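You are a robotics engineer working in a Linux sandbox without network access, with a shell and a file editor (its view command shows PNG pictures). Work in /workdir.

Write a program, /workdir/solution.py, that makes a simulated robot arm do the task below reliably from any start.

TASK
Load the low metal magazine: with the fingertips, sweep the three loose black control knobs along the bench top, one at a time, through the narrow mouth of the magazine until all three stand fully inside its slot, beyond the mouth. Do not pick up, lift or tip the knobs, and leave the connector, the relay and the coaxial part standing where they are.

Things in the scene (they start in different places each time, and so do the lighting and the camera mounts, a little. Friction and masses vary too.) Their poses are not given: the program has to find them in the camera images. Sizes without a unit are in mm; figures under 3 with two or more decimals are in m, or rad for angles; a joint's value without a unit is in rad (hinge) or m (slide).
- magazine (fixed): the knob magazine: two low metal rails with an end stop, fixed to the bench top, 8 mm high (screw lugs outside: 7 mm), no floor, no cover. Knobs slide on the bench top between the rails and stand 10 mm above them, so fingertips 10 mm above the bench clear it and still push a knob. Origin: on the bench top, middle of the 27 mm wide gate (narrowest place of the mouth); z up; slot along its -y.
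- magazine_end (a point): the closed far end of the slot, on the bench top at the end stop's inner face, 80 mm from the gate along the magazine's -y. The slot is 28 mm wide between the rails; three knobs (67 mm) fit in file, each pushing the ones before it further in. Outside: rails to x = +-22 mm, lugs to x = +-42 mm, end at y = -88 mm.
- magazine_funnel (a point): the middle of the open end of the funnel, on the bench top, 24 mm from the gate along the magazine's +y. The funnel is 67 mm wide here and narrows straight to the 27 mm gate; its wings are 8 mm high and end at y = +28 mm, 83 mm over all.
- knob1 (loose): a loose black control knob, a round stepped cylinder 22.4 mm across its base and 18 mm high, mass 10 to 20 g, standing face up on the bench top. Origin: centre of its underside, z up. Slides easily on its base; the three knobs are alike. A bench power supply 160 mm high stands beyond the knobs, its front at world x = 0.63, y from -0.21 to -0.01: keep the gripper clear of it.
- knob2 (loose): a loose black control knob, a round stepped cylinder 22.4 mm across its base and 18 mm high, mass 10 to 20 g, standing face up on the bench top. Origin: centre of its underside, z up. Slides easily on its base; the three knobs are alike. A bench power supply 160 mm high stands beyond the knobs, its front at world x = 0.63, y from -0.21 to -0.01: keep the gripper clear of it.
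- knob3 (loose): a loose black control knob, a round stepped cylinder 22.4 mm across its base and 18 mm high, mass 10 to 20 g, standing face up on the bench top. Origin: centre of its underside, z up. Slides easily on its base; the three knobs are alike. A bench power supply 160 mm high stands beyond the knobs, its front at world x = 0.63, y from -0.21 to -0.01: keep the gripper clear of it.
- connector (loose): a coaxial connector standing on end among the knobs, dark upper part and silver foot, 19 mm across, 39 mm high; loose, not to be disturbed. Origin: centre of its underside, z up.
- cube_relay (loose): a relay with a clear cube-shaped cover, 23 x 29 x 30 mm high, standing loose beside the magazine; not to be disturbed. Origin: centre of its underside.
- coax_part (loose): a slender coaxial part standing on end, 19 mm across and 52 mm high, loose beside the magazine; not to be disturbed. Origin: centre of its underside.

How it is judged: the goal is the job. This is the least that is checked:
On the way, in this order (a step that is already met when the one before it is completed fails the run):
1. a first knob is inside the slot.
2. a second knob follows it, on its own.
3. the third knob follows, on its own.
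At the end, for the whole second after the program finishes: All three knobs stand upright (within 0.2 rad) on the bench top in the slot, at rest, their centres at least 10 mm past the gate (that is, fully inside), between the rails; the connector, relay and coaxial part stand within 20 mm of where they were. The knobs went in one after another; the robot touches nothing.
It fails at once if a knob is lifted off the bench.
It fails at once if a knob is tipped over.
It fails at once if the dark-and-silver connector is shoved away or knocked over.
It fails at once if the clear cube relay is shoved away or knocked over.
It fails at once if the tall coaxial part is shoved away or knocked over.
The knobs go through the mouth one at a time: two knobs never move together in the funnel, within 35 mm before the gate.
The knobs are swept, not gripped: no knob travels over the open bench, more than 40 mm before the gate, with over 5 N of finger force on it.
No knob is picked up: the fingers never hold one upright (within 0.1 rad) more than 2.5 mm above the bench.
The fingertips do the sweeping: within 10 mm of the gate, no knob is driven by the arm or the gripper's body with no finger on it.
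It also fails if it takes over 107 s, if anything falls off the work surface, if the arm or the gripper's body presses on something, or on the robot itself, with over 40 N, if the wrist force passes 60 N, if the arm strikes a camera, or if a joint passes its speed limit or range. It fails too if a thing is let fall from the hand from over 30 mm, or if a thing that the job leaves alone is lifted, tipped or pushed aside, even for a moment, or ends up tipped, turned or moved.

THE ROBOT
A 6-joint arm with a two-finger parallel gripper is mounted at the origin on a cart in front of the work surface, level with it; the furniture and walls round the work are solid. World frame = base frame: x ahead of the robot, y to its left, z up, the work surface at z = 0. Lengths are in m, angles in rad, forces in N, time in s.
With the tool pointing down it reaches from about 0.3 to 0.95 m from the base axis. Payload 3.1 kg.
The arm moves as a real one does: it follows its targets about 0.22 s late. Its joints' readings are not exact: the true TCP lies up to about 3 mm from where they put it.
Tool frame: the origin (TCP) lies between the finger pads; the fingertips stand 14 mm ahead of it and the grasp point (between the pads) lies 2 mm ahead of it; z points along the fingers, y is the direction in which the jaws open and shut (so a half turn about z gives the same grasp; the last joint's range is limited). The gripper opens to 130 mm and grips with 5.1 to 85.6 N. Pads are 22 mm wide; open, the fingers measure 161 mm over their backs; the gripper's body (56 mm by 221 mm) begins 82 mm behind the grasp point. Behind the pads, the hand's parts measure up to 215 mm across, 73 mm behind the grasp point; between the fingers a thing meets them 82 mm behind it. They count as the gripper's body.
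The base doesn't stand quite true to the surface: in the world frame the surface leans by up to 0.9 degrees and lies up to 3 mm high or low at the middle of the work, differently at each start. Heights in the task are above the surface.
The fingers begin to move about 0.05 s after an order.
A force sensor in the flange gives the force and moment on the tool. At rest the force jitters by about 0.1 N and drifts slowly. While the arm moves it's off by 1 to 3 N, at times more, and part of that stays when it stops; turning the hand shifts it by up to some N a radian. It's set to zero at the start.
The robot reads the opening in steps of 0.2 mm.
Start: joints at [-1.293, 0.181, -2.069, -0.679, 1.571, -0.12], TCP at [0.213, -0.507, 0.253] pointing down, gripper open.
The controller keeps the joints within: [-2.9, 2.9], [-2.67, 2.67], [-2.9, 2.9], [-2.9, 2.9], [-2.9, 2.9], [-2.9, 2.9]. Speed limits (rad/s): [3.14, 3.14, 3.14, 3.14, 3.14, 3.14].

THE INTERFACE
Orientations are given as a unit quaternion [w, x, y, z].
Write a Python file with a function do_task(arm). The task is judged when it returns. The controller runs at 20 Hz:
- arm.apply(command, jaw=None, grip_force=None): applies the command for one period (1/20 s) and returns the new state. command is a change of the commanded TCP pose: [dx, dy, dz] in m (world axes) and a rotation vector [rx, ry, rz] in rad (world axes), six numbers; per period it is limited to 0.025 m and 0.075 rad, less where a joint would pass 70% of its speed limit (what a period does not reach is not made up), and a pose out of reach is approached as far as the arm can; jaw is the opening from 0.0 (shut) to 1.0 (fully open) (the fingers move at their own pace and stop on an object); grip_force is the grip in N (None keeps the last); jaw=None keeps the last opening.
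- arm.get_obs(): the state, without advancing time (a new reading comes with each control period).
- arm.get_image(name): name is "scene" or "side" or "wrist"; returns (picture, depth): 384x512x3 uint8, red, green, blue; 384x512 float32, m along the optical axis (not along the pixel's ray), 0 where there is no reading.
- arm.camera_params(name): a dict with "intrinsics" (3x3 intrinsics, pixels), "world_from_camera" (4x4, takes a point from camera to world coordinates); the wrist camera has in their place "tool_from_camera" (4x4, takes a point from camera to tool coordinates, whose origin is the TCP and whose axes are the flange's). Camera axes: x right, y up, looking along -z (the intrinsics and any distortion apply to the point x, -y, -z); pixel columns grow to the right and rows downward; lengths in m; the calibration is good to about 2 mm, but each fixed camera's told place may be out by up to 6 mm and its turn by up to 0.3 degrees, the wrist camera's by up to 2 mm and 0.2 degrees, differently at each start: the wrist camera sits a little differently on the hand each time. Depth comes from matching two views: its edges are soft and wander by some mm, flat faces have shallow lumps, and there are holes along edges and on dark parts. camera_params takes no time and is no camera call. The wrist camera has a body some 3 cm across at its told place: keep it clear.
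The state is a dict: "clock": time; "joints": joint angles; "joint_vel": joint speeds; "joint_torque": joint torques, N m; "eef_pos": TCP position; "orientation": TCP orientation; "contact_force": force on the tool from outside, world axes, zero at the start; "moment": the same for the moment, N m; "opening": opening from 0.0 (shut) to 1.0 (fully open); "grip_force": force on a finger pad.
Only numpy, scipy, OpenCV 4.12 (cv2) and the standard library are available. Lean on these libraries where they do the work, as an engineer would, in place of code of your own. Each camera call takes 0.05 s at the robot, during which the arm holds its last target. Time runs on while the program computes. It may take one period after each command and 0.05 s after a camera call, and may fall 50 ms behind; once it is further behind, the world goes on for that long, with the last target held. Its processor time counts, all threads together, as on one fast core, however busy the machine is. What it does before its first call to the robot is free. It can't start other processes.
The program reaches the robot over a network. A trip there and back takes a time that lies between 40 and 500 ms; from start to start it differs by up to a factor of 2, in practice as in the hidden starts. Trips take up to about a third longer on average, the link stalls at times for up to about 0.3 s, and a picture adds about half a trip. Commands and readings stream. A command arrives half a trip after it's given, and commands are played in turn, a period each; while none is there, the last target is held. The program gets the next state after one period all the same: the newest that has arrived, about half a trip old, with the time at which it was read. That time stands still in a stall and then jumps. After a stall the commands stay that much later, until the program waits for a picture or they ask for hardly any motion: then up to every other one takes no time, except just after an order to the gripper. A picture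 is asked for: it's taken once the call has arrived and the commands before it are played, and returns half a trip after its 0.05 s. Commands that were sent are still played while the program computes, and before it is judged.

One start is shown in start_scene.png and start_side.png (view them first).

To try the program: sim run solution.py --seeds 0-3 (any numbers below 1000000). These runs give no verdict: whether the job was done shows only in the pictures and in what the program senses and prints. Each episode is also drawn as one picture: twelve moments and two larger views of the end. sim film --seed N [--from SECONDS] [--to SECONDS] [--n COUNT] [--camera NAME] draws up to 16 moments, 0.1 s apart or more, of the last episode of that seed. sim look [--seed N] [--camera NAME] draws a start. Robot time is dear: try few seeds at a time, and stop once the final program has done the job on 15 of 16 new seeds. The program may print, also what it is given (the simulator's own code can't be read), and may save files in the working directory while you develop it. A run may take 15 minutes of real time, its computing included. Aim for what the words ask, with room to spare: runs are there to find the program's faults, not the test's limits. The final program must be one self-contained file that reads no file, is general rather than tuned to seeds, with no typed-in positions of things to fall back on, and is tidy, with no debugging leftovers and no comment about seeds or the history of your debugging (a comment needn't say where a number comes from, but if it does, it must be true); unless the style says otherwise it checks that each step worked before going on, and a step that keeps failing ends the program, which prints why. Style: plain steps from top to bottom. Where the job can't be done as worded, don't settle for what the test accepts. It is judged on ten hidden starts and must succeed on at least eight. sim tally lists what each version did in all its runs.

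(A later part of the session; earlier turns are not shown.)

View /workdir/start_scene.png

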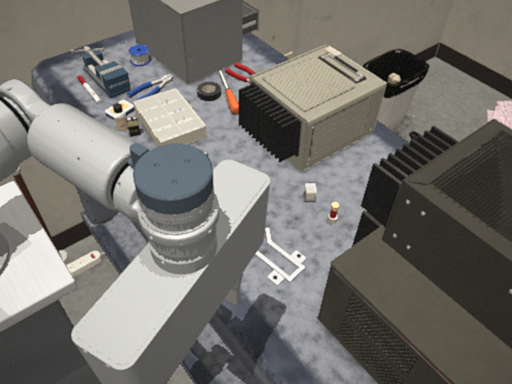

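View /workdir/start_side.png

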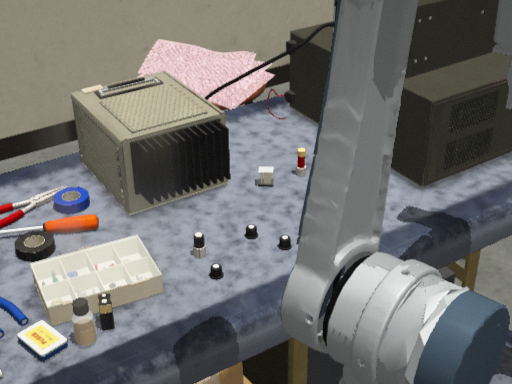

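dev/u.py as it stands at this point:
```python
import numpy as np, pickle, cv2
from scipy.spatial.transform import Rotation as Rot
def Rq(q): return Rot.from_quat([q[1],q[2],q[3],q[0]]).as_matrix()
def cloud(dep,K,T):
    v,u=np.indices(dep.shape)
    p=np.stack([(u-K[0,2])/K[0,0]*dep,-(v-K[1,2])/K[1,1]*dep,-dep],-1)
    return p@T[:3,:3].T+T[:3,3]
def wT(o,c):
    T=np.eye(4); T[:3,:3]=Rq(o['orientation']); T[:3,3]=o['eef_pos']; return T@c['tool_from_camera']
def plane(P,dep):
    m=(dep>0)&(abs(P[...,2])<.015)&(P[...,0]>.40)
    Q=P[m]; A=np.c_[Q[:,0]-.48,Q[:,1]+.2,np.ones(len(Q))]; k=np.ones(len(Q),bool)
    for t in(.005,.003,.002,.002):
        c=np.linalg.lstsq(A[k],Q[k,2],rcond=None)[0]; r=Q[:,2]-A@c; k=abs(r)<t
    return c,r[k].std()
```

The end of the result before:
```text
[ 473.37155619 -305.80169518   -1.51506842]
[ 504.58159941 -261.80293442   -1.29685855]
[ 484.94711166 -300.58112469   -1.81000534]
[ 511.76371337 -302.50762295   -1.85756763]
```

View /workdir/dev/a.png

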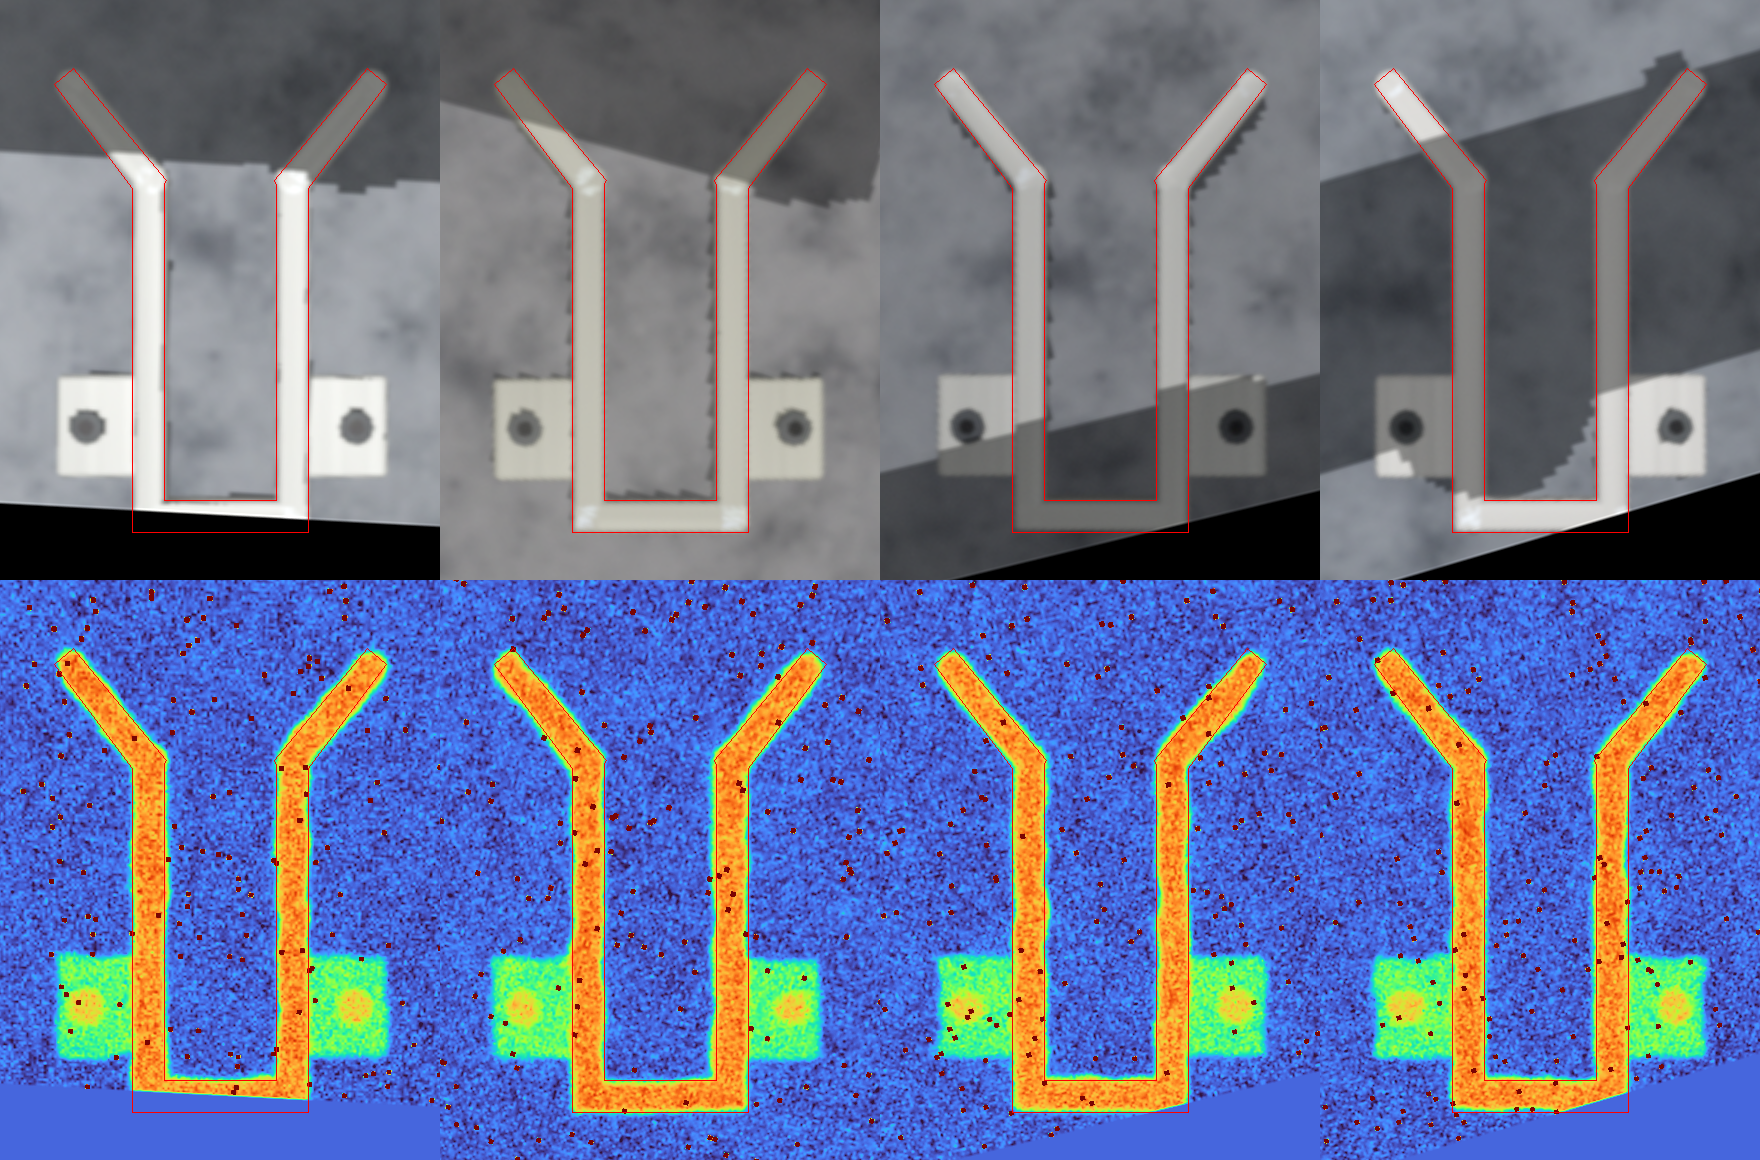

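```bash
cd /workdir; cat > solution.py <<'E'
"""Sweep three knobs, one at a time, along the bench into the knob magazine.

The hand points down with its jaws a little apart. The leading edges of the two
fingertips then form a notch that centres a knob pushed along the tool's x axis,
without gripping it. Everything is measured with the wrist camera.

A hand pose is (x, y, z, heading): x and y are where the centre of a knob in the
notch would be, z is the world height of the fingertips and heading is the direction
of the tool's x axis. A magazine pose is (x, y, heading) of the gate, heading into
the slot. Units are m, rad, N and s.
"""
from collections import namedtuple

import cv2
import numpy as np
from scipy import ndimage, optimize
from scipy.spatial.transform import Rotation

# The hand
PERIOD = 0.05
TIP_LENGTH = 0.014              # fingertips ahead of the TCP
FINGER_FACE = 0.009             # the fingers' leading face, along tool x
NOTCH = 0.0165                  # centre of a knob in the notch, along tool x
NOTCH_JAW = 0.011 / 0.130       # jaw opening that forms the notch
FINGER_OUTLINE = [(x - NOTCH, y) for x in (-0.011, 0, 0.011)
                  for y in (-0.016, -0.005, 0.005, 0.016)]
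BODY_HALF = (0.028, 0.1105)     # the gripper's body, along tool x and y
HEADING_RANGE = np.radians([-170, -10])   # keeps the last joint inside its range

# The things
KNOB_COUNT, KNOB_RADIUS, KNOB_HEIGHT = 3, 0.0112, 0.018
CAP_RADIUS, TOP_RADIUS = 0.0055, 0.0078   # a knob's bright cap and the black rim round it
RAIL_HEIGHT = 0.008
RAIL_OUTLINE = np.array([                 # one half: (past the gate, off the axis)
    (80, 0), (80, 14), (1, 14), (0, 13.5), (-24, 33.5), (-28, 36.8),
    (-24, 41.5), (2, 22), (88, 22), (88, 0)]) / 1000
SUPPLY = np.array([(0.62, -0.215), (0.90, -0.005)])   # keep-out box, cooling fins included
AREA = np.array([(0.34, -0.44), (0.68, 0.04)])        # the part of the bench that is searched
SURVEY_POSES = [(0.48, -0.305, 0.19, -np.pi / 2), (0.48, -0.11, 0.19, -np.pi / 2)]

# The moves
SWEEP_HEIGHT, TRAVEL_HEIGHT = 0.012, 0.060            # fingertips above the bench
TRAVEL_SPEED, SWEEP_SPEED, GATE_SPEED = 0.22, 0.07, 0.035
TRAVEL_TURN, SWEEP_TURN = 1.2, 0.8
STAND_OFF = 0.007               # gap behind a knob when the fingers go down or up
CHECKPOINT = -0.020             # where the aim is checked, past the gate
LOAD_DEPTHS = (0.041, 0.041, 0.018)       # how far past the gate each knob is pushed
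INSIDE = 0.013                  # a knob this far past the gate is wholly in the slot
GOOD_CLEARANCE, LEAST_CLEARANCE = 0.014, 0.004
FORCE_LIMIT = 12.0
ATTEMPTS = 3

CELL = 0.002                    # cell size of the bench maps
MAP_SHAPE = tuple(np.round((AREA[1] - AREA[0]) / CELL).astype(int))

View = namedtuple("View", "grey height points level bench intrinsics camera")
Scene = namedtuple("Scene", "magazine loose loaded clutter bystanders")
Route = namedtuple("Route", "cost clearance corners headings slant")


class StepFailed(Exception):
    """A step did not have the effect it should have had."""


# ---------------------------------------------------------------- geometry

def direction(heading):
    return np.stack([np.cos(heading), np.sin(heading)], axis=-1)


def to_world(xy, heading, along, across=0.0):
    """The point `along` ahead of xy and `across` to its left."""
    return (xy + direction(heading) * np.expand_dims(along, -1)
            + direction(heading + np.pi / 2) * np.expand_dims(across, -1))


def to_magazine(magazine, xy):
    """Distance past the gate and distance off the slot's axis."""
    offset = xy - magazine[:2]
    return offset @ direction(magazine[2]), offset @ direction(magazine[2] + np.pi / 2)


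def bench_z(bench, xy):
    return xy @ bench[:2] + bench[2]


def in_area(xy):
    return np.all((xy > AREA[0]) & (xy < AREA[1]), axis=-1)


def cell_of(xy):
    index = np.clip(((xy - AREA[0]) / CELL).astype(int), 0, np.array(MAP_SHAPE) - 1)
    return index[..., 0], index[..., 1]


def cell_centres():
    return AREA[0] + (np.moveaxis(np.indices(MAP_SHAPE), 0, -1) + 0.5) * CELL


def occupancy(xy):
    grid = np.zeros(MAP_SHAPE, bool)
    grid[cell_of(xy)] = True
    return grid


def tool_rotation(obs):
    return Rotation.from_quat(np.roll(obs["orientation"], -1))


# ---------------------------------------------------------------- the hand

class Hand:
    """Moves the fingertips along smooth paths and takes wrist pictures at rest."""

    def __init__(self, arm):
        self.arm = arm
        params = arm.camera_params("wrist")
        self.intrinsics = np.array(params["intrinsics"])
        self.mount = np.array(params["tool_from_camera"])
        self.mount_checked = False
        self.bench = np.zeros(3)
        self.adopt(arm.get_obs())

    def adopt(self, obs):
        """Take the measured pose as the commanded one; the arm must be at rest."""
        self.tcp, self.rotation = np.array(obs["eef_pos"]), tool_rotation(obs)
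        forward = self.rotation.apply([1, 0, 0])
        heading = np.arctan2(forward[1], forward[0])
        self.pose = np.r_[to_world(self.tcp[:2], heading, NOTCH),
                          self.tcp[2] - TIP_LENGTH, heading]

    def above(self, xy, height, heading):
        """The pose with the fingertips `height` above the bench."""
        return np.r_[xy, bench_z(self.bench, xy) + height, heading]

    def move(self, poses, speed, turn_rate=SWEEP_TURN, jaw=None):
        """Go through the poses with rounded corners; stop on an unexpected force."""
        poses = np.vstack([self.pose, poses])
        steps = np.diff(poses, axis=0)
        durations = np.maximum(np.linalg.norm(steps[:, :3], axis=1) / speed,
                               np.abs(steps[:, 3]) / turn_rate)
        times = np.r_[0, np.cumsum(durations + 1e-6)]
        window = np.hanning(14)[1:-1]
        lead = (len(window) - 2) * PERIOD
        ticks = np.arange(-lead, times[-1] + lead + 2 * PERIOD, PERIOD)
        path = np.column_stack([
            np.convolve(np.interp(ticks, times, column), window / window.sum(), "valid")
            for column in poses.T])

        resting_force = np.array(self.arm.get_obs()["contact_force"])
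        for pose in path:
            tcp = np.r_[to_world(pose[:2], pose[3], -NOTCH), pose[2] + TIP_LENGTH]
            rotation = Rotation.from_euler("xz", [np.pi, pose[3]])
            turn = (rotation * self.rotation.inv()).as_rotvec()
            obs = self.arm.apply(np.r_[tcp - self.tcp, turn], jaw=jaw)
            self.pose, self.tcp, self.rotation = pose, tcp, rotation
            force = np.linalg.norm(obs["contact_force"] - resting_force)
            if speed < TRAVEL_SPEED and force > FORCE_LIMIT:
                raise StepFailed(f"the hand met {force:.0f} N of resistance")

    def look(self):
        """Wait until the arm stands still, then take a wrist picture."""
        for _ in range(4):
            recent = [self.arm.apply(np.zeros(6))["eef_pos"] for _ in range(9)]
            while np.ptp(recent[-4:], axis=0).max() > 0.0003 and len(recent) < 30:
                recent.append(self.arm.apply(np.zeros(6))["eef_pos"])
            picture, depth = self.arm.get_image("wrist")
            obs = self.arm.apply(np.zeros(6))
            if np.linalg.norm(obs["eef_pos"] - recent[-1]) < 0.001:
                break
        else:
            raise StepFailed("the arm does not come to rest")
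        self.adopt(obs)

        depth = cv2.medianBlur(depth, 3)
        if not self.mount_checked:
            self.mount[:2, 3] -= mount_error(back_project(depth, self.intrinsics, self.mount))
            self.mount_checked = True
        tool = np.eye(4)
        tool[:3, :3], tool[:3, 3] = self.rotation.as_matrix(), self.tcp
        view = make_view(picture, depth, self.intrinsics, tool @ self.mount)
        self.bench = view.bench
        return view


# ---------------------------------------------------------------- seeing

def back_project(depth, intrinsics, camera):
    rows, cols = np.indices(depth.shape)
    rays = np.stack([(cols - intrinsics[0, 2]) / intrinsics[0, 0],
                     (intrinsics[1, 2] - rows) / intrinsics[1, 1],
                     -np.ones(depth.shape)], axis=-1)
    return (rays * depth[..., None]) @ camera[:3, :3].T + camera[:3, 3]


def mount_error(points):
    """How far the camera misplaces the fingertips in tool x and y; points in tool axes."""
    x, y, z = points.reshape(-1, 3).T
    face = (np.abs(z + 0.003) < 0.009) & (np.abs(x - FINGER_FACE) < 0.005)
    left, right = y[face & (y < 0)], y[face & (y > 0)]
    if min(len(left), len(right)) < 50:
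        raise StepFailed("the wrist camera does not see both fingertips")
    return np.array([np.median(x[face]) - FINGER_FACE, (np.median(left) + np.median(right)) / 2])


def make_view(picture, depth, intrinsics, camera):
    """Fit the bench plane and give every pixel its height above it (NaN if unknown)."""
    points = back_project(depth, intrinsics, camera)
    sample = points[::4, ::4].reshape(-1, 3)
    sample = sample[in_area(sample[:, :2]) & (np.abs(sample[:, 2]) < 0.015)]
    if len(sample) < 500:
        raise StepFailed("the bench top is not in view")
    design = np.c_[sample[:, :2], np.ones(len(sample))]
    bench = np.array([0, 0, np.median(sample[:, 2])])
    for tolerance in (0.003, 0.002, 0.0015, 0.0015, 0.0015):
        on_bench = np.abs(design @ bench - sample[:, 2]) < tolerance
        bench = np.linalg.lstsq(design[on_bench], sample[on_bench, 2], rcond=None)[0]

    height = np.where(depth > 0, points[..., 2] - bench_z(bench, points[..., :2]), np.nan)
    level = cv2.morphologyEx(depth, cv2.MORPH_GRADIENT, np.ones((3, 3))) < 0.005
    grey = cv2.cvtColor(picture, cv2.COLOR_RGB2GRAY)
    return View(grey, height.astype(np.float32), points[..., :2], level, bench, intrinsics, camera)


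def raised_points(view, low, high):
    """Where the top faces between two heights are, without the smear at depth edges."""
    mask = view.level & (view.height > low) & (view.height < high)
    xy = view.points[ndimage.binary_opening(mask, np.ones((3, 3)))]
    return xy[in_area(xy)]


def find_knobs(view):
    """Centres of the upright knobs: bright caps in black rims, at a knob's height."""
    step = 0.0005
    size = np.round((AREA[1] - AREA[0]) / step).astype(int)
    corners = np.array([(0, 0), (1, 0), (1, 1), (0, 1)]) * size
    xy = AREA[0] + corners * step
    tops = np.c_[xy, bench_z(view.bench, xy) + KNOB_HEIGHT]
    seen = ((tops - view.camera[:3, 3]) @ view.camera[:3, :3] * [1, -1, -1]) @ view.intrinsics.T
    warp = cv2.getPerspectiveTransform(np.float32(seen[:, :2] / seen[:, 2:]), np.float32(corners))
    shade = cv2.warpPerspective(np.log(view.grey + np.float32(10)), warp, size,
                                borderMode=cv2.BORDER_REPLICATE)
    height = cv2.warpPerspective(view.height, warp, size, flags=cv2.INTER_NEAREST)

    reach = int(TOP_RADIUS / step)
    radius = np.hypot(*np.mgrid[-reach:reach + 1, -reach:reach + 1]) * step
    cap, rim = radius < CAP_RADIUS, (radius >= CAP_RADIUS) & (radius < TOP_RADIUS)
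    contrast = cv2.filter2D(shade, -1, cap / cap.sum() - rim / rim.sum())
    on_top = cv2.filter2D(np.float32(np.abs(height - KNOB_HEIGHT) < 0.0025), -1, cap / cap.sum())
    peaks = contrast == cv2.dilate(contrast, np.ones(radius.shape))
    rows, cols = np.nonzero(peaks & (contrast > 0.25) & (on_top > 0.6))
    return distinct(AREA[0] + np.c_[cols, rows] * step)


def distinct(centres):
    """Drop second sightings of the same knob."""
    kept = []
    for centre in centres:
        if all(np.linalg.norm(centre - other) > KNOB_RADIUS for other in kept):
            kept.append(centre)
    return kept


def nearest_knob(view, expected, tolerance):
    for knob in find_knobs(view):
        if np.linalg.norm(knob - expected) < tolerance:
            return knob
    raise StepFailed(f"no upright knob within {tolerance * 1000:.0f} mm of {expected.round(3)}")


def rail_model(blur):
    """A function of (past the gate, off the axis): 1 on the rails, 0 on the bench."""
    step, origin = 0.00025, 400
    image = np.zeros((2 * origin + 100, 2 * origin), np.float32)
    outlines = [np.int32(np.round(RAIL_OUTLINE[:, ::-1] * [side, 1] / step)) + origin
                for side in (1, -1)]
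    for outline in outlines:
        cv2.fillPoly(image, [outline], 1)
    image = cv2.GaussianBlur(image, (0, 0), blur / step)
    return lambda along, across: ndimage.map_coordinates(
        image, [along / step + origin, across / step + origin], order=1)


RAILS, RAILS_BLURRED = rail_model(0.001), rail_model(0.004)


def search_magazine(view):
    """Rough pose of the magazine: slide its outline over the bench at every heading."""
    seen = np.float32(occupancy(raised_points(view, RAIL_HEIGHT - 0.002, RAIL_HEIGHT + 0.002)))
    offsets = np.moveaxis(np.mgrid[-50:51, -50:51], 0, -1) * CELL
    best_score, best = -np.inf, None
    for heading in np.radians(np.arange(-180, 180, 6)):
        local = to_magazine(np.array([0, 0, heading]), offsets)
        score = cv2.filter2D(seen, -1, RAILS(*local) - RAILS_BLURRED(*local),
                             borderType=cv2.BORDER_CONSTANT)
        if score.max() > best_score:
            cell = np.array(np.unravel_index(score.argmax(), MAP_SHAPE))
            best_score, best = score.max(), np.r_[AREA[0] + (cell + 0.5) * CELL, heading]
    return best


def fit_magazine(view, guess):
    """Exact pose of the magazine: match its outline to the measured heights."""
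    near_taller = cv2.dilate(np.uint8(view.height > RAIL_HEIGHT + 0.005), np.ones((11, 11)))
    usable = (near_taller == 0) & np.isfinite(view.height)
    xy, raised = view.points[usable][::3], np.clip(view.height[usable][::3] / RAIL_HEIGHT, 0, 1)
    near = RAILS_BLURRED(*to_magazine(guess, xy)) > 0.05
    xy, raised = xy[near], raised[near]
    if len(xy) < 500:
        raise StepFailed("the magazine is not in view")
    pose = guess
    for model in (RAILS_BLURRED, RAILS):
        fit = optimize.least_squares(lambda p: model(*to_magazine(p, xy)) - raised, pose,
                                     x_scale=[0.001, 0.001, 0.02], ftol=1e-5)
        pose = fit.x
    if np.std(fit.fun) > 0.25:
        raise StepFailed("the magazine's outline does not match the picture")
    return pose


def is_loaded(magazine, knob):
    along, across = to_magazine(magazine, knob)
    return INSIDE < along < 0.080 and abs(across) < 0.006


def find_bystanders(views):
    """Centres of the small parts that stand taller than the knobs."""
    tops = occupancy(np.vstack([raised_points(view, 0.026, 0.060) for view in views]))
    labels, count = ndimage.label(tops, np.ones((3, 3)))
    blobs = [cell_centres()[labels == label] for label in range(1, count + 1)]
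    return [blob.mean(axis=0) for blob in blobs
            if len(blob) > 15 and np.ptp(blob, axis=0).max() < 0.045]


# ---------------------------------------------------------------- planning

def supply_clearance(xy, heading):
    """Gap between the gripper's body and the power supply, by separating axes."""
    centre, half = SUPPLY.mean(axis=0), np.ptp(SUPPLY, axis=0) / 2
    offset = to_world(xy, heading, -NOTCH) - centre
    axes = direction(heading), direction(heading + np.pi / 2)
    body = np.abs(axes[0]) * BODY_HALF[0] + np.abs(axes[1]) * BODY_HALF[1]
    gaps = [np.max(np.abs(offset) - half - body, axis=-1)]
    gaps += [np.abs(np.sum(offset * axis, axis=-1)) - np.abs(axis) @ half - own
             for axis, own in zip(axes, BODY_HALF)]
    return np.max(gaps, axis=0)


def clearance_function(scene, knob):
    """A function of (xy, heading): the least gap round the knob, fingers and body."""
    cells = cell_centres()
    to_things = ndimage.distance_transform_edt(~scene.clutter) * CELL - 0.002
    for other in scene.loose:
        if other is not knob:
            to_things = np.minimum(to_things, np.linalg.norm(cells - other, axis=-1) - KNOB_RADIUS)
    rails = RAILS(*to_magazine(scene.magazine, cells)) > 0.5
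    to_anything = np.minimum(to_things, ndimage.distance_transform_edt(~rails) * CELL)

    def clearance(xy, heading):
        gap = np.minimum(to_anything[cell_of(xy)] - KNOB_RADIUS, supply_clearance(xy, heading))
        ahead, left = direction(heading), direction(heading + np.pi / 2)
        for along, across in FINGER_OUTLINE:
            gap = np.minimum(gap, to_things[cell_of(xy + along * ahead + across * left)])
        return np.where((heading >= HEADING_RANGE[0]) & (heading <= HEADING_RANGE[1]), gap, -1.0)
    return clearance


def best_route(clearance, knob, magazine, slant):
    """The best way from the knob by one free corner and onto the slot's axis.

    The hand turns about the knob at each corner, and heads `slant` off each leg.
    """
    first, length, entry = (grid.ravel() for grid in np.meshgrid(
        np.radians(np.arange(-170, -10, 6)),
        [0.015, 0.022, 0.03, 0.038, 0.046, 0.056, 0.07, 0.09, 0.12, 0.16],
        CHECKPOINT - np.array([0, 0.01, 0.025, 0.045])))
    corner = to_world(knob, first, length)
    on_axis = to_world(magazine[:2], magazine[2], entry)
    checkpoint = to_world(magazine[:2], magazine[2], CHECKPOINT)
    leg = on_axis - corner
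    second = np.arctan2(leg[:, 1], leg[:, 0])

    xy = np.stack(np.broadcast_arrays(to_world(knob, first + slant, -STAND_OFF), corner, corner,
                                      on_axis, on_axis, checkpoint))
    heading = np.stack(np.broadcast_arrays(first, first, second, second,
                                           magazine[2], magazine[2])) + slant
    gap = np.full(len(first), np.inf)
    for stage, samples in enumerate((10, 7, 20, 5, 3)):
        share = np.linspace(0, 1, samples)
        xy_now = xy[stage] + share[:, None, None] * (xy[stage + 1] - xy[stage])
        heading_now = heading[stage] + share[:, None] * (heading[stage + 1] - heading[stage])
        gap = np.minimum(gap, clearance(xy_now, heading_now).min(axis=0))

    seconds = (np.linalg.norm(np.diff(xy, axis=0), axis=-1).sum(axis=0) / SWEEP_SPEED
               + np.abs(np.diff(heading, axis=0)).sum(axis=0) / SWEEP_TURN)
    short_run_in = np.maximum(0, 0.025 - (CHECKPOINT - entry))
    cost = seconds + 1000 * np.maximum(0, GOOD_CLEARANCE - gap) + 40 * short_run_in + 8 * abs(slant)
    best = cost.argmin()
    return Route(cost[best], gap[best], xy[:, best], heading[:, best], slant)


def plan(scene):
    """Choose the next knob and its route."""
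    magazine, options = scene.magazine, []
    for knob in scene.loose:
        along, across = to_magazine(magazine, knob)
        if along > CHECKPOINT - 0.015 and abs(across) < 0.004:   # already lined up in the mouth
            xy = to_world(knob, magazine[2], np.array([-STAND_OFF, 0]))
            gap = supply_clearance(xy[0], magazine[2])
            if gap > LEAST_CLEARANCE:
                return knob, Route(0, gap, xy, np.full(2, magazine[2]), 0.0)
        options.append((knob, clearance_function(scene, knob)))

    routes = []
    for slant in np.radians([0, -10, -20]):   # a slant swings the body away from the supply
        routes += [(knob, best_route(clearance, knob, magazine, slant))
                   for knob, clearance in options]
        knob, route = min(routes, key=lambda option: option[1].cost)
        if route.clearance > GOOD_CLEARANCE - 0.002:
            break
    if route.clearance < LEAST_CLEARANCE:
        raise StepFailed("no knob has a clear route to the magazine")
    return knob, route


# ---------------------------------------------------------------- the steps

def travel(hand, pose, jaw):
    """Carry the raised hand to a pose, turning where the body cannot reach the supply."""
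    safe_x = SUPPLY[0, 0] - np.hypot(BODY_HALF[0] + NOTCH, BODY_HALF[1]) - GOOD_CLEARANCE
    detour = np.array([hand.pose, pose])
    detour[:, 0] = np.minimum(detour[:, 0], safe_x)
    hand.move([*detour, pose], TRAVEL_SPEED, TRAVEL_TURN, jaw)


def survey(hand):
    """Look the bench over from above: magazine, knobs and everything in the way."""
    views = []
    for pose in SURVEY_POSES:
        travel(hand, pose, jaw=1.0)
        views.append(hand.look())
    magazine = fit_magazine(views[0], search_magazine(views[0]))
    knobs = distinct([knob for view in views for knob in find_knobs(view)])
    if len(knobs) != KNOB_COUNT:
        raise StepFailed(f"{len(knobs)} upright knobs in view instead of {KNOB_COUNT}")

    xy = np.vstack([raised_points(view, 0.005, 0.12) for view in views])
    along, across = to_magazine(magazine, xy)
    known = (along > -0.033) & (along < 0.093) & (np.abs(across) < 0.047)
    for knob in knobs:
        known |= np.linalg.norm(xy - knob, axis=1) < KNOB_RADIUS + 0.005
    return Scene(magazine,
                 loose=[knob for knob in knobs if not is_loaded(magazine, knob)],
                 loaded=[knob for knob in knobs if is_loaded(magazine, knob)],
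                 clutter=occupancy(xy[~known]), bystanders=find_bystanders(views))


def get_behind(hand, knob, route):
    """Lower the fingertips behind the knob; returns the route, corrected by a close look."""
    heading = route.headings[0]
    travel(hand, hand.above(route.corners[0], TRAVEL_HEIGHT, heading), NOTCH_JAW)
    correction = nearest_knob(hand.look(), knob, 0.008) - knob
    corners = route.corners.copy()
    corners[:3] += correction
    hand.move([hand.above(corners[0], SWEEP_HEIGHT, heading)], SWEEP_SPEED)
    return route._replace(corners=corners)


def sweep_to_mouth(hand, route, magazine):
    """Sweep the knob into the funnel; returns the magazine's pose as seen from there."""
    hand.move([hand.above(xy, SWEEP_HEIGHT, heading)
               for xy, heading in zip(route.corners, route.headings)], SWEEP_SPEED)
    view = hand.look()
    nearest_knob(view, hand.pose[:2], 0.003)
    return fit_magazine(view, magazine)


def push_through_gate(hand, magazine, slant, depth):
    """Line the knob up on the slot's axis and push it `depth` past the gate."""
    along, _ = to_magazine(magazine, hand.pose[:2])
    stops = to_world(magazine[:2], magazine[2], np.array([along + 0.006, depth]))
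    hand.move([hand.above(xy, SWEEP_HEIGHT, magazine[2] + slant) for xy in stops], GATE_SPEED)


def let_go(hand):
    """Draw the fingertips back from the knob, then raise them."""
    heading = hand.pose[3]
    xy = to_world(hand.pose[:2], heading, -STAND_OFF)
    hand.move([np.r_[xy, hand.pose[2], heading]], TRAVEL_SPEED)
    hand.move([hand.above(xy, TRAVEL_HEIGHT, heading)], TRAVEL_SPEED)


def check_slot(hand, magazine, count):
    """Make sure that `count` knobs stand upright in the slot; returns where they are."""
    view = hand.look()
    magazine = fit_magazine(view, magazine)
    loaded = [knob for knob in find_knobs(view) if is_loaded(magazine, knob)]
    if len(loaded) != count:
        raise StepFailed(f"{len(loaded)} knobs stand in the slot instead of {count}")
    depths = sorted(round(1000 * to_magazine(magazine, knob)[0]) for knob in loaded)
    print(f"{count} in the slot, {depths} mm past the gate")
    return loaded


def load_one_knob(hand, scene):
    """Sweep one more knob into the slot; returns the scene as it is afterwards."""
    knob, route = plan(scene)
    print(f"sweeping the knob at {knob.round(3)} with {1000 * route.clearance:.0f} mm to spare")
    try:
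        route = get_behind(hand, knob, route)
        magazine = sweep_to_mouth(hand, route, scene.magazine)
        push_through_gate(hand, magazine, route.slant, LOAD_DEPTHS[len(scene.loaded)])
    finally:
        let_go(hand)
    return scene._replace(loose=[other for other in scene.loose if other is not knob],
                          loaded=check_slot(hand, magazine, len(scene.loaded) + 1))


def do_task(arm):
    hand = Hand(arm)
    first_scene = None
    for attempt in range(1, ATTEMPTS + 1):
        try:
            # 1. Find the magazine, the knobs and the parts that must stay put.
            scene = survey(hand)
            first_scene = first_scene or scene

            # 2. Sweep the knobs in, one after another.
            while scene.loose:
                scene = load_one_knob(hand, scene)

            # 3. Check the result from above.
            scene = survey(hand)
            if scene.loose:
                raise StepFailed("a knob is still outside the slot")
            break
        except StepFailed as reason:
            print(f"attempt {attempt} failed: {reason}")
    else:
        print("giving up: the magazine is not known to be loaded")
        return

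    shifts = [min((np.linalg.norm(now - before) for now in scene.bystanders), default=np.inf)
              for before in first_scene.bystanders]
    print(f"magazine loaded; the {len(shifts)} other parts were seen to shift by",
          np.round(1000 * np.array(shifts), 1), "mm")
E
cd dev; cat > t1.py <<'E'
import sys,time; sys.path.insert(0,'..')
from u import *
import solution as S, glob
np.set_printoptions(linewidth=200,suppress=True,precision=4)
for f in sorted(glob.glob('p1_*.pkl')):
    shots,log=pickle.load(open(f,'rb')); print(f)
    w=[s for s in shots if s[0]=='wrist']; M=None
    for j,(n,(im,dep),c,o) in enumerate(w):
        dep=cv2.medianBlur(dep,3); K=c['intrinsics']
        e=S.mount_error(S.back_project(dep,K,c['tool_from_camera']))
        if M is None: M=c['tool_from_camera'].copy(); M[:2,3]-=e
        t0=time.process_time(); v=S.make_view(im,dep,K,wT(o,{'tool_from_camera':M})); t1=time.process_time()
        k=S.find_knobs(v); t2=time.process_time()
        print(j,e*1000,np.array(k).ravel()*1000,'%.2f %.2f'%(t1-t0,t2-t1),np.array(S.find_bystanders([v])).ravel())
        if j<2:
            t0=time.process_time(); g=S.search_magazine(v); t1=time.process_time(); m=S.fit_magazine(v,g); print('   mag',g,m,'%.2f %.2f'%(t1-t0,time.process_time()-t1))
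E
python3 t1.py
```

```text
p1_1799220858617.pkl
0 [ 0.5412 -0.6457] [ 519.  -185.   432.5 -169.5  440.   -51.5] 0.01 0.06 [ 0.5051 -0.0498]
   mag [ 0.471  -0.307  -1.4661] [ 0.4719 -0.3076 -1.5177] 0.23 0.02
1 [ 0.5538 -0.4566] [] 0.01 0.05 [ 0.6329 -0.2647  0.6365 -0.3563]
   mag [ 0.475  -0.303  -1.5708] [ 0.4727 -0.3053 -1.5151] 0.29 0.02
2 [ 0.6083 -0.6304] [ 521.  -183.   434.5 -167.5  442.   -49.5] 0.01 0.06 [ 0.5061 -0.0474]
3 [ 1.0496 -0.8044] [ 520.5 -183.5  434.  -168. ] 0.01 0.06 []
p1_1799220858689.pkl
0 [-0.1096 -1.7933] [ 514.  -188.5  438.5 -169.5  438.   -41. ] 0.01 0.05 [ 0.5021 -0.0622]
   mag [ 0.501  -0.263  -1.2566] [ 0.5018 -0.2637 -1.299 ] 0.19 0.01
1 [ 0.023  -2.0665] [] 0.01 0.05 [ 0.6302 -0.3529  0.6361 -0.2618]
   mag [ 0.501  -0.263  -1.2566] [ 0.5028 -0.2619 -1.297 ] 0.24 0.02
2 [-0.1564 -2.1456] [ 516.5 -187.   440.5 -167.5  440.   -39. ] 0.01 0.05 [ 0.5023 -0.0596]
3 [ 0.281  -2.1888] [ 516.  -187.   440.  -167.5] 0.01 0.06 []
p1_1799220858736.pkl
0 [-0.5017 -0.4074] [ 505.5 -159.5  445.5 -156.   526.   -48.5] 0.01 0.06 [ 0.442 -0.05 ]
   mag [ 0.483  -0.303  -1.7802] [ 0.4843 -0.3041 -1.8216] 0.30 0.01
1 [-0.5694 -0.3626] [] 0.01 0.05 [ 0.642  -0.2651]
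   mag [ 0.483  -0.301  -1.7802] [ 0.4845 -0.3011 -1.8097] 0.26 0.02
2 [-0.4246 -0.3313] [ 506.5 -156.   446.5 -152.5  527.   -45. ] 0.01 0.05 [ 0.4427 -0.0479]
3 [-0.1481 -0.6199] [ 506.5 -156.   446.5 -152.5] 0.01 0.06 []
p1_1799220859187.pkl
0 [-0.3084  0.0753] [ 450.5 -145.5  513.5 -144.   522.5  -53.5] 0.01 0.05 [ 0.4522 -0.0805]
   mag [ 0.511 -0.305 -1.885] [ 0.5106 -0.3045 -1.8571] 0.28 0.02
1 [-0.2762  0.0058] [] 0.01 0.06 [ 0.6286 -0.3478  0.6273 -0.2487]
   mag [ 0.513 -0.303 -1.885] [ 0.5119 -0.3028 -1.8575] 0.29 0.02
2 [-0.3853 -0.0258] [ 452.5 -143.5  515.5 -142.   525.   -51.5] 0.01 0.06 [ 0.4536 -0.0785]
3 [-0.0059 -0.2076] [ 452.5 -143.5  515.5 -142. ] 0.01 0.06 [ 0.4536 -0.0789]
```

```bash
cd /workdir/dev; cat > t2.py <<'E'
import sys,time; sys.path.insert(0,'..')
import numpy as np, solution as S
np.set_printoptions(linewidth=200,suppress=True,precision=3)
rng=np.random.default_rng(0); C=S.cell_centres(); res=[];T=[];sl=[]
for it in range(150):
    sp=np.array([(.445,-.165),(.515,-.165),(.445,-.06),(.515,-.06)])+rng.uniform(-1,1,(4,2))*[.016,.026]
    ci=rng.choice([0,1,2,3],p=[.1,.1,.4,.4]); con=sp[ci]
    mag=np.array([rng.uniform(.465,.525),rng.uniform(-.315,-.25),-np.pi/2+rng.uniform(-.33,.33)])
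    cl=(np.linalg.norm(C-con,axis=-1)<.008)|(C[...,0]<.385)|(C[...,1]>.02)
    sc=S.Scene(mag,[sp[i] for i in range(4) if i!=ci],[],cl,[]); g=[]
    try:
        while sc.loose:
            t=time.process_time(); k,r=S.plan(sc); T.append(time.process_time()-t); g.append(r.clearance); sl.append(r.slant)
            sc=sc._replace(loose=[o for o in sc.loose if o is not k])
    except S.StepFailed: g.append(-1)
    res.append(min(g))
    if min(g)<.008: print(it,np.array(g)*1000,'mag',mag,'con',con,'left',np.array(sc.loose).ravel())
print(np.percentile(res,[2,5,10,25,50])*1000,np.percentile(T,[50,95,100]),np.unique(sl,return_counts=True))
E
OMP_NUM_THREADS=1 python3 t2.py
```

```text
0 [-1000] mag [ 0.521 -0.262 -1.899] con [ 0.455 -0.039] left [ 0.449 -0.177  0.5   -0.19   0.518 -0.048]
1 [   12.124     6.    -1000.   ] mag [ 0.472 -0.271 -1.474] con [ 0.456 -0.189] left [ 0.509 -0.064]
2 [    5.055 -1000.   ] mag [ 0.508 -0.281 -1.696] con [ 0.531 -0.14 ] left [ 0.451 -0.052  0.521 -0.066]
3 [    6.452     6.047 -1000.   ] mag [ 0.518 -0.3   -1.489] con [ 0.447 -0.069] left [ 0.518 -0.068]
4 [7.196 6.394 6.418] mag [ 0.513 -0.3   -1.866] con [ 0.457 -0.083] left []
7 [-1000] mag [ 0.517 -0.251 -1.269] con [ 0.442 -0.153] left [ 0.522 -0.143  0.433 -0.048  0.529 -0.036]
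11 [    4.106 -1000.   ] mag [ 0.501 -0.26  -1.805] con [ 0.455 -0.053] left [ 0.508 -0.17   0.53  -0.067]
14 [-1000] mag [ 0.523 -0.255 -1.407] con [ 0.527 -0.044] left [ 0.457 -0.164  0.51  -0.139  0.439 -0.076]
18 [7.862 7.776 7.236] mag [ 0.503 -0.283 -1.793] con [ 0.501 -0.082] left []
20 [-1000] mag [ 0.515 -0.29  -1.686] con [ 0.435 -0.141] left [ 0.525 -0.166  0.455 -0.055  0.52  -0.038]
24 [-1000] mag [ 0.521 -0.271 -1.357] con [ 0.512 -0.187] left [ 0.447 -0.186  0.444 -0.064  0.513 -0.056]
26 [    7.645     7.481 -1000.   ] mag [ 0.494 -0.257 -1.844] con [ 0.452 -0.071] left [ 0.505 -0.041]
29 [-1000] mag [ 0.519 -0.293 -1.743] con [ 0.503 -0.07 ] left [ 0.442 -0.139  0.529 -0.183  0.448 -0.05 ]
32 [-1000] mag [ 0.52  -0.262 -1.783] con [ 0.526 -0.047] left [ 0.456 -0.148  0.512 -0.167  0.455 -0.051]
33 [-1000] mag [ 0.524 -0.298 -1.353] con [ 0.435 -0.037] left [ 0.453 -0.186  0.513 -0.17   0.502 -0.086]
34 [-1000] mag [ 0.518 -0.274 -1.666] con [ 0.53  -0.042] left [ 0.435 -0.161  0.53  -0.154  0.46  -0.056]
41 [-1000] mag [ 0.518 -0.254 -1.728] con [ 0.446 -0.159] left [ 0.519 -0.171  0.447 -0.035  0.513 -0.042]
43 [-1000] mag [ 0.511 -0.275 -1.687] con [ 0.438 -0.056] left [ 0.443 -0.151  0.515 -0.181  0.504 -0.085]
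45 [-1000] mag [ 0.519 -0.286 -1.632] con [ 0.452 -0.078] left [ 0.457 -0.175  0.515 -0.16   0.508 -0.048]
46 [5.117 5.02  4.667] mag [ 0.519 -0.304 -1.802] con [ 0.521 -0.056] left []
48 [-1000] mag [ 0.513 -0.277 -1.815] con [ 0.502 -0.056] left [ 0.459 -0.169  0.511 -0.159  0.45  -0.052]
53 [4.937 4.271 4.454] mag [ 0.501 -0.264 -1.777] con [ 0.525 -0.063] left []
57 [-1000] mag [ 0.516 -0.273 -1.72 ] con [ 0.457 -0.059] left [ 0.434 -0.186  0.523 -0.146  0.504 -0.074]
59 [-1000] mag [ 0.522 -0.263 -1.82 ] con [ 0.53  -0.049] left [ 0.447 -0.16   0.526 -0.167  0.456 -0.059]
61 [    7.014     7.527 -1000.   ] mag [ 0.499 -0.273 -1.769] con [ 0.461 -0.064] left [ 0.505 -0.045]
70 [12.124 12.124  7.86 ] mag [ 0.516 -0.315 -1.461] con [ 0.43  -0.044] left []
71 [7.756 6.798 4.881] mag [ 0.503 -0.283 -1.777] con [ 0.449 -0.07 ] left []
80 [-1000] mag [ 0.521 -0.274 -1.752] con [ 0.505 -0.043] left [ 0.453 -0.163  0.525 -0.162  0.433 -0.053]
81 [-1000] mag [ 0.515 -0.259 -1.83 ] con [ 0.521 -0.067] left [ 0.447 -0.151  0.522 -0.173  0.45  -0.037]
83 [    4.662 -1000.   ] mag [ 0.516 -0.296 -1.724] con [ 0.515 -0.063] left [ 0.504 -0.171  0.429 -0.043]
86 [12.56   9.314  6.246] mag [ 0.476 -0.309 -1.681] con [ 0.457 -0.165] left []
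88 [-1000] mag [ 0.521 -0.263 -1.639] con [ 0.527 -0.068] left [ 0.437 -0.142  0.503 -0.151  0.43  -0.074]
90 [-1000] mag [ 0.522 -0.295 -1.402] con [ 0.444 -0.068] left [ 0.448 -0.183  0.511 -0.146  0.51  -0.043]
93 [-1000] mag [ 0.506 -0.265 -1.638] con [ 0.511 -0.047] left [ 0.434 -0.165  0.51  -0.148  0.444 -0.057]
95 [-1000] mag [ 0.512 -0.29  -1.83 ] con [ 0.43  -0.184] left [ 0.526 -0.155  0.46  -0.047  0.518 -0.058]
96 [5.771 4.626 4.724] mag [ 0.515 -0.296 -1.557] con [ 0.519 -0.082] left []
97 [-1000] mag [ 0.519 -0.263 -1.688] con [ 0.513 -0.045] left [ 0.458 -0.154  0.506 -0.141  0.44  -0.043]
107 [    5.683 -1000.   ] mag [ 0.523 -0.31  -1.807] con [ 0.45  -0.062] left [ 0.502 -0.139  0.517 -0.085]
110 [-1000] mag [ 0.524 -0.299 -1.874] con [ 0.431 -0.179] left [ 0.502 -0.183  0.433 -0.067  0.507 -0.086]
113 [-1000] mag [ 0.517 -0.258 -1.586] con [ 0.507 -0.079] left [ 0.444 -0.15   0.522 -0.172  0.445 -0.044]
115 [5.281 5.281 5.281] mag [ 0.507 -0.256 -1.51 ] con [ 0.456 -0.036] left []
117 [4.574 4.523 4.574] mag [ 0.522 -0.303 -1.35 ] con [ 0.515 -0.036] left []
118 [-1000] mag [ 0.52  -0.269 -1.681] con [ 0.448 -0.078] left [ 0.457 -0.142  0.52  -0.172  0.531 -0.048]
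120 [7.576 6.268 5.382] mag [ 0.497 -0.271 -1.799] con [ 0.447 -0.079] left []
121 [-1000] mag [ 0.506 -0.251 -1.84 ] con [ 0.439 -0.188] left [ 0.531 -0.169  0.451 -0.071  0.504 -0.076]
123 [-1000] mag [ 0.52  -0.276 -1.836] con [ 0.444 -0.057] left [ 0.455 -0.187  0.527 -0.15   0.513 -0.083]
124 [-1000] mag [ 0.52  -0.265 -1.645] con [ 0.508 -0.048] left [ 0.447 -0.159  0.525 -0.161  0.435 -0.036]
131 [-1000] mag [ 0.523 -0.278 -1.679] con [ 0.448 -0.168] left [ 0.513 -0.174  0.438 -0.061  0.512 -0.072]
132 [-1000] mag [ 0.521 -0.259 -1.645] con [ 0.434 -0.074] left [ 0.456 -0.166  0.526 -0.182  0.527 -0.046]
[-1000.    -1000.    -1000.     -748.932    11.226] [0.079 0.22  0.227] (array([-0.349, -0.175,  0.   ]), array([  7,  14, 327]))
```

```bash
cd /workdir/dev; cat > t3.py <<'E'
import sys,time; sys.path.insert(0,'..')
import numpy as np, solution as S
lean=np.radians(float(sys.argv[1]))
S.BODY_HALF=(.028,.1105*np.cos(lean)-.094*np.sin(lean))
S.FINGER_OUTLINE=[(x-S.NOTCH,y) for x in(-.011,0,.011) for y in(-.016-.027*np.tan(lean),-.005,.005,.016)]
S.LEAST_CLEARANCE=-.05
rng=np.random.default_rng(0); C=S.cell_centres(); res=[];res0=[];sl=[]
for it in range(150):
    sp=np.array([(.445,-.165),(.515,-.165),(.445,-.06),(.515,-.06)])+rng.uniform(-1,1,(4,2))*[.013,.024]
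    ci=rng.choice([0,1,2,3],p=[.1,.1,.4,.4]); con=sp[ci]
    mag=np.array([rng.uniform(.465,.52),rng.uniform(-.315,-.255),-np.pi/2+rng.uniform(-.3,.3)])
    cl=(np.linalg.norm(C-con,axis=-1)<.008)|(C[...,0]<.385)|(C[...,1]>.02)
    sc=S.Scene(mag,[sp[i] for i in range(4) if i!=ci],[],cl,[]); g=[];g0=[]
    while sc.loose:
        k,r=S.plan(sc); g.append(r.clearance); sl.append(r.slant)
        g0.append(max(S.best_route(S.clearance_function(sc,q),q,mag,0).clearance for q in sc.loose))
        sc=sc._replace(loose=[o for o in sc.loose if o is not k])
    res.append(min(g));res0.append(min(g0))
print(sys.argv[1],'with slant',np.percentile(res,[0,2,5,10,25,50]).round(4)*1000,'no slant',np.percentile(res0,[0,2,5,10,25,50]).round(4)*1000)
E
for l in 0 8 12 15; do OMP_NUM_THREADS=1 python3 t3.py $l & done; wait
cat > t4.py <<'E'
import sys; sys.path.insert(0,'..')
from u import *
import solution as S, glob
for f in sorted(glob.glob('p1_*.pkl')):
    shots,log=pickle.load(open(f,'rb')); r=[]
    for n,(im,dep),c,o in [s for s in shots if s[0]=='wrist']:
        P=S.back_project(cv2.medianBlur(dep,3),c['intrinsics'],c['tool_from_camera']); e=S.mount_error(P)
        x,y,z=(P.reshape(-1,3)-np.r_[e,0]).T*1000; g=o['opening']*65
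        s=(abs(x)<7)&(abs(abs(y)-g-2)<.8)&(abs(z+15)<5); r.append((int(s.sum()),float(np.median(z[s]).round(2))))
    print(r)
E
python3 t4.py
```

```text
15 with slant [ 8.8 10.6 11.2 11.2 11.4 11.6] no slant [ 8.5 10.  11.2 11.2 11.4 11.6]
12 with slant [ 5.4  8.8 10.5 11.1 11.4 11.6] no slant [ 5.4  8.4 10.  11.1 11.4 11.6]
8 with slant [ 0.5  2.7  3.9  8.3 11.3 11.6] no slant [ 0.5  2.7  3.9  7.2 11.4 11.6]
0 with slant [-10.8  -8.8  -6.   -2.9   6.8  11.4] no slant [-10.8  -8.5  -5.7  -2.8   6.6  11.4]
[(561, -15.39), (527, -15.33), (552, -15.31), (261, -15.26)]
[(498, -15.16), (531, -15.08), (547, -15.03), (251, -14.92)]
[(550, -15.26), (612, -15.36), (556, -15.15), (267, -14.87)]
[(472, -15.21), (500, -15.23), (537, -15.26), (275, -15.11)]
```

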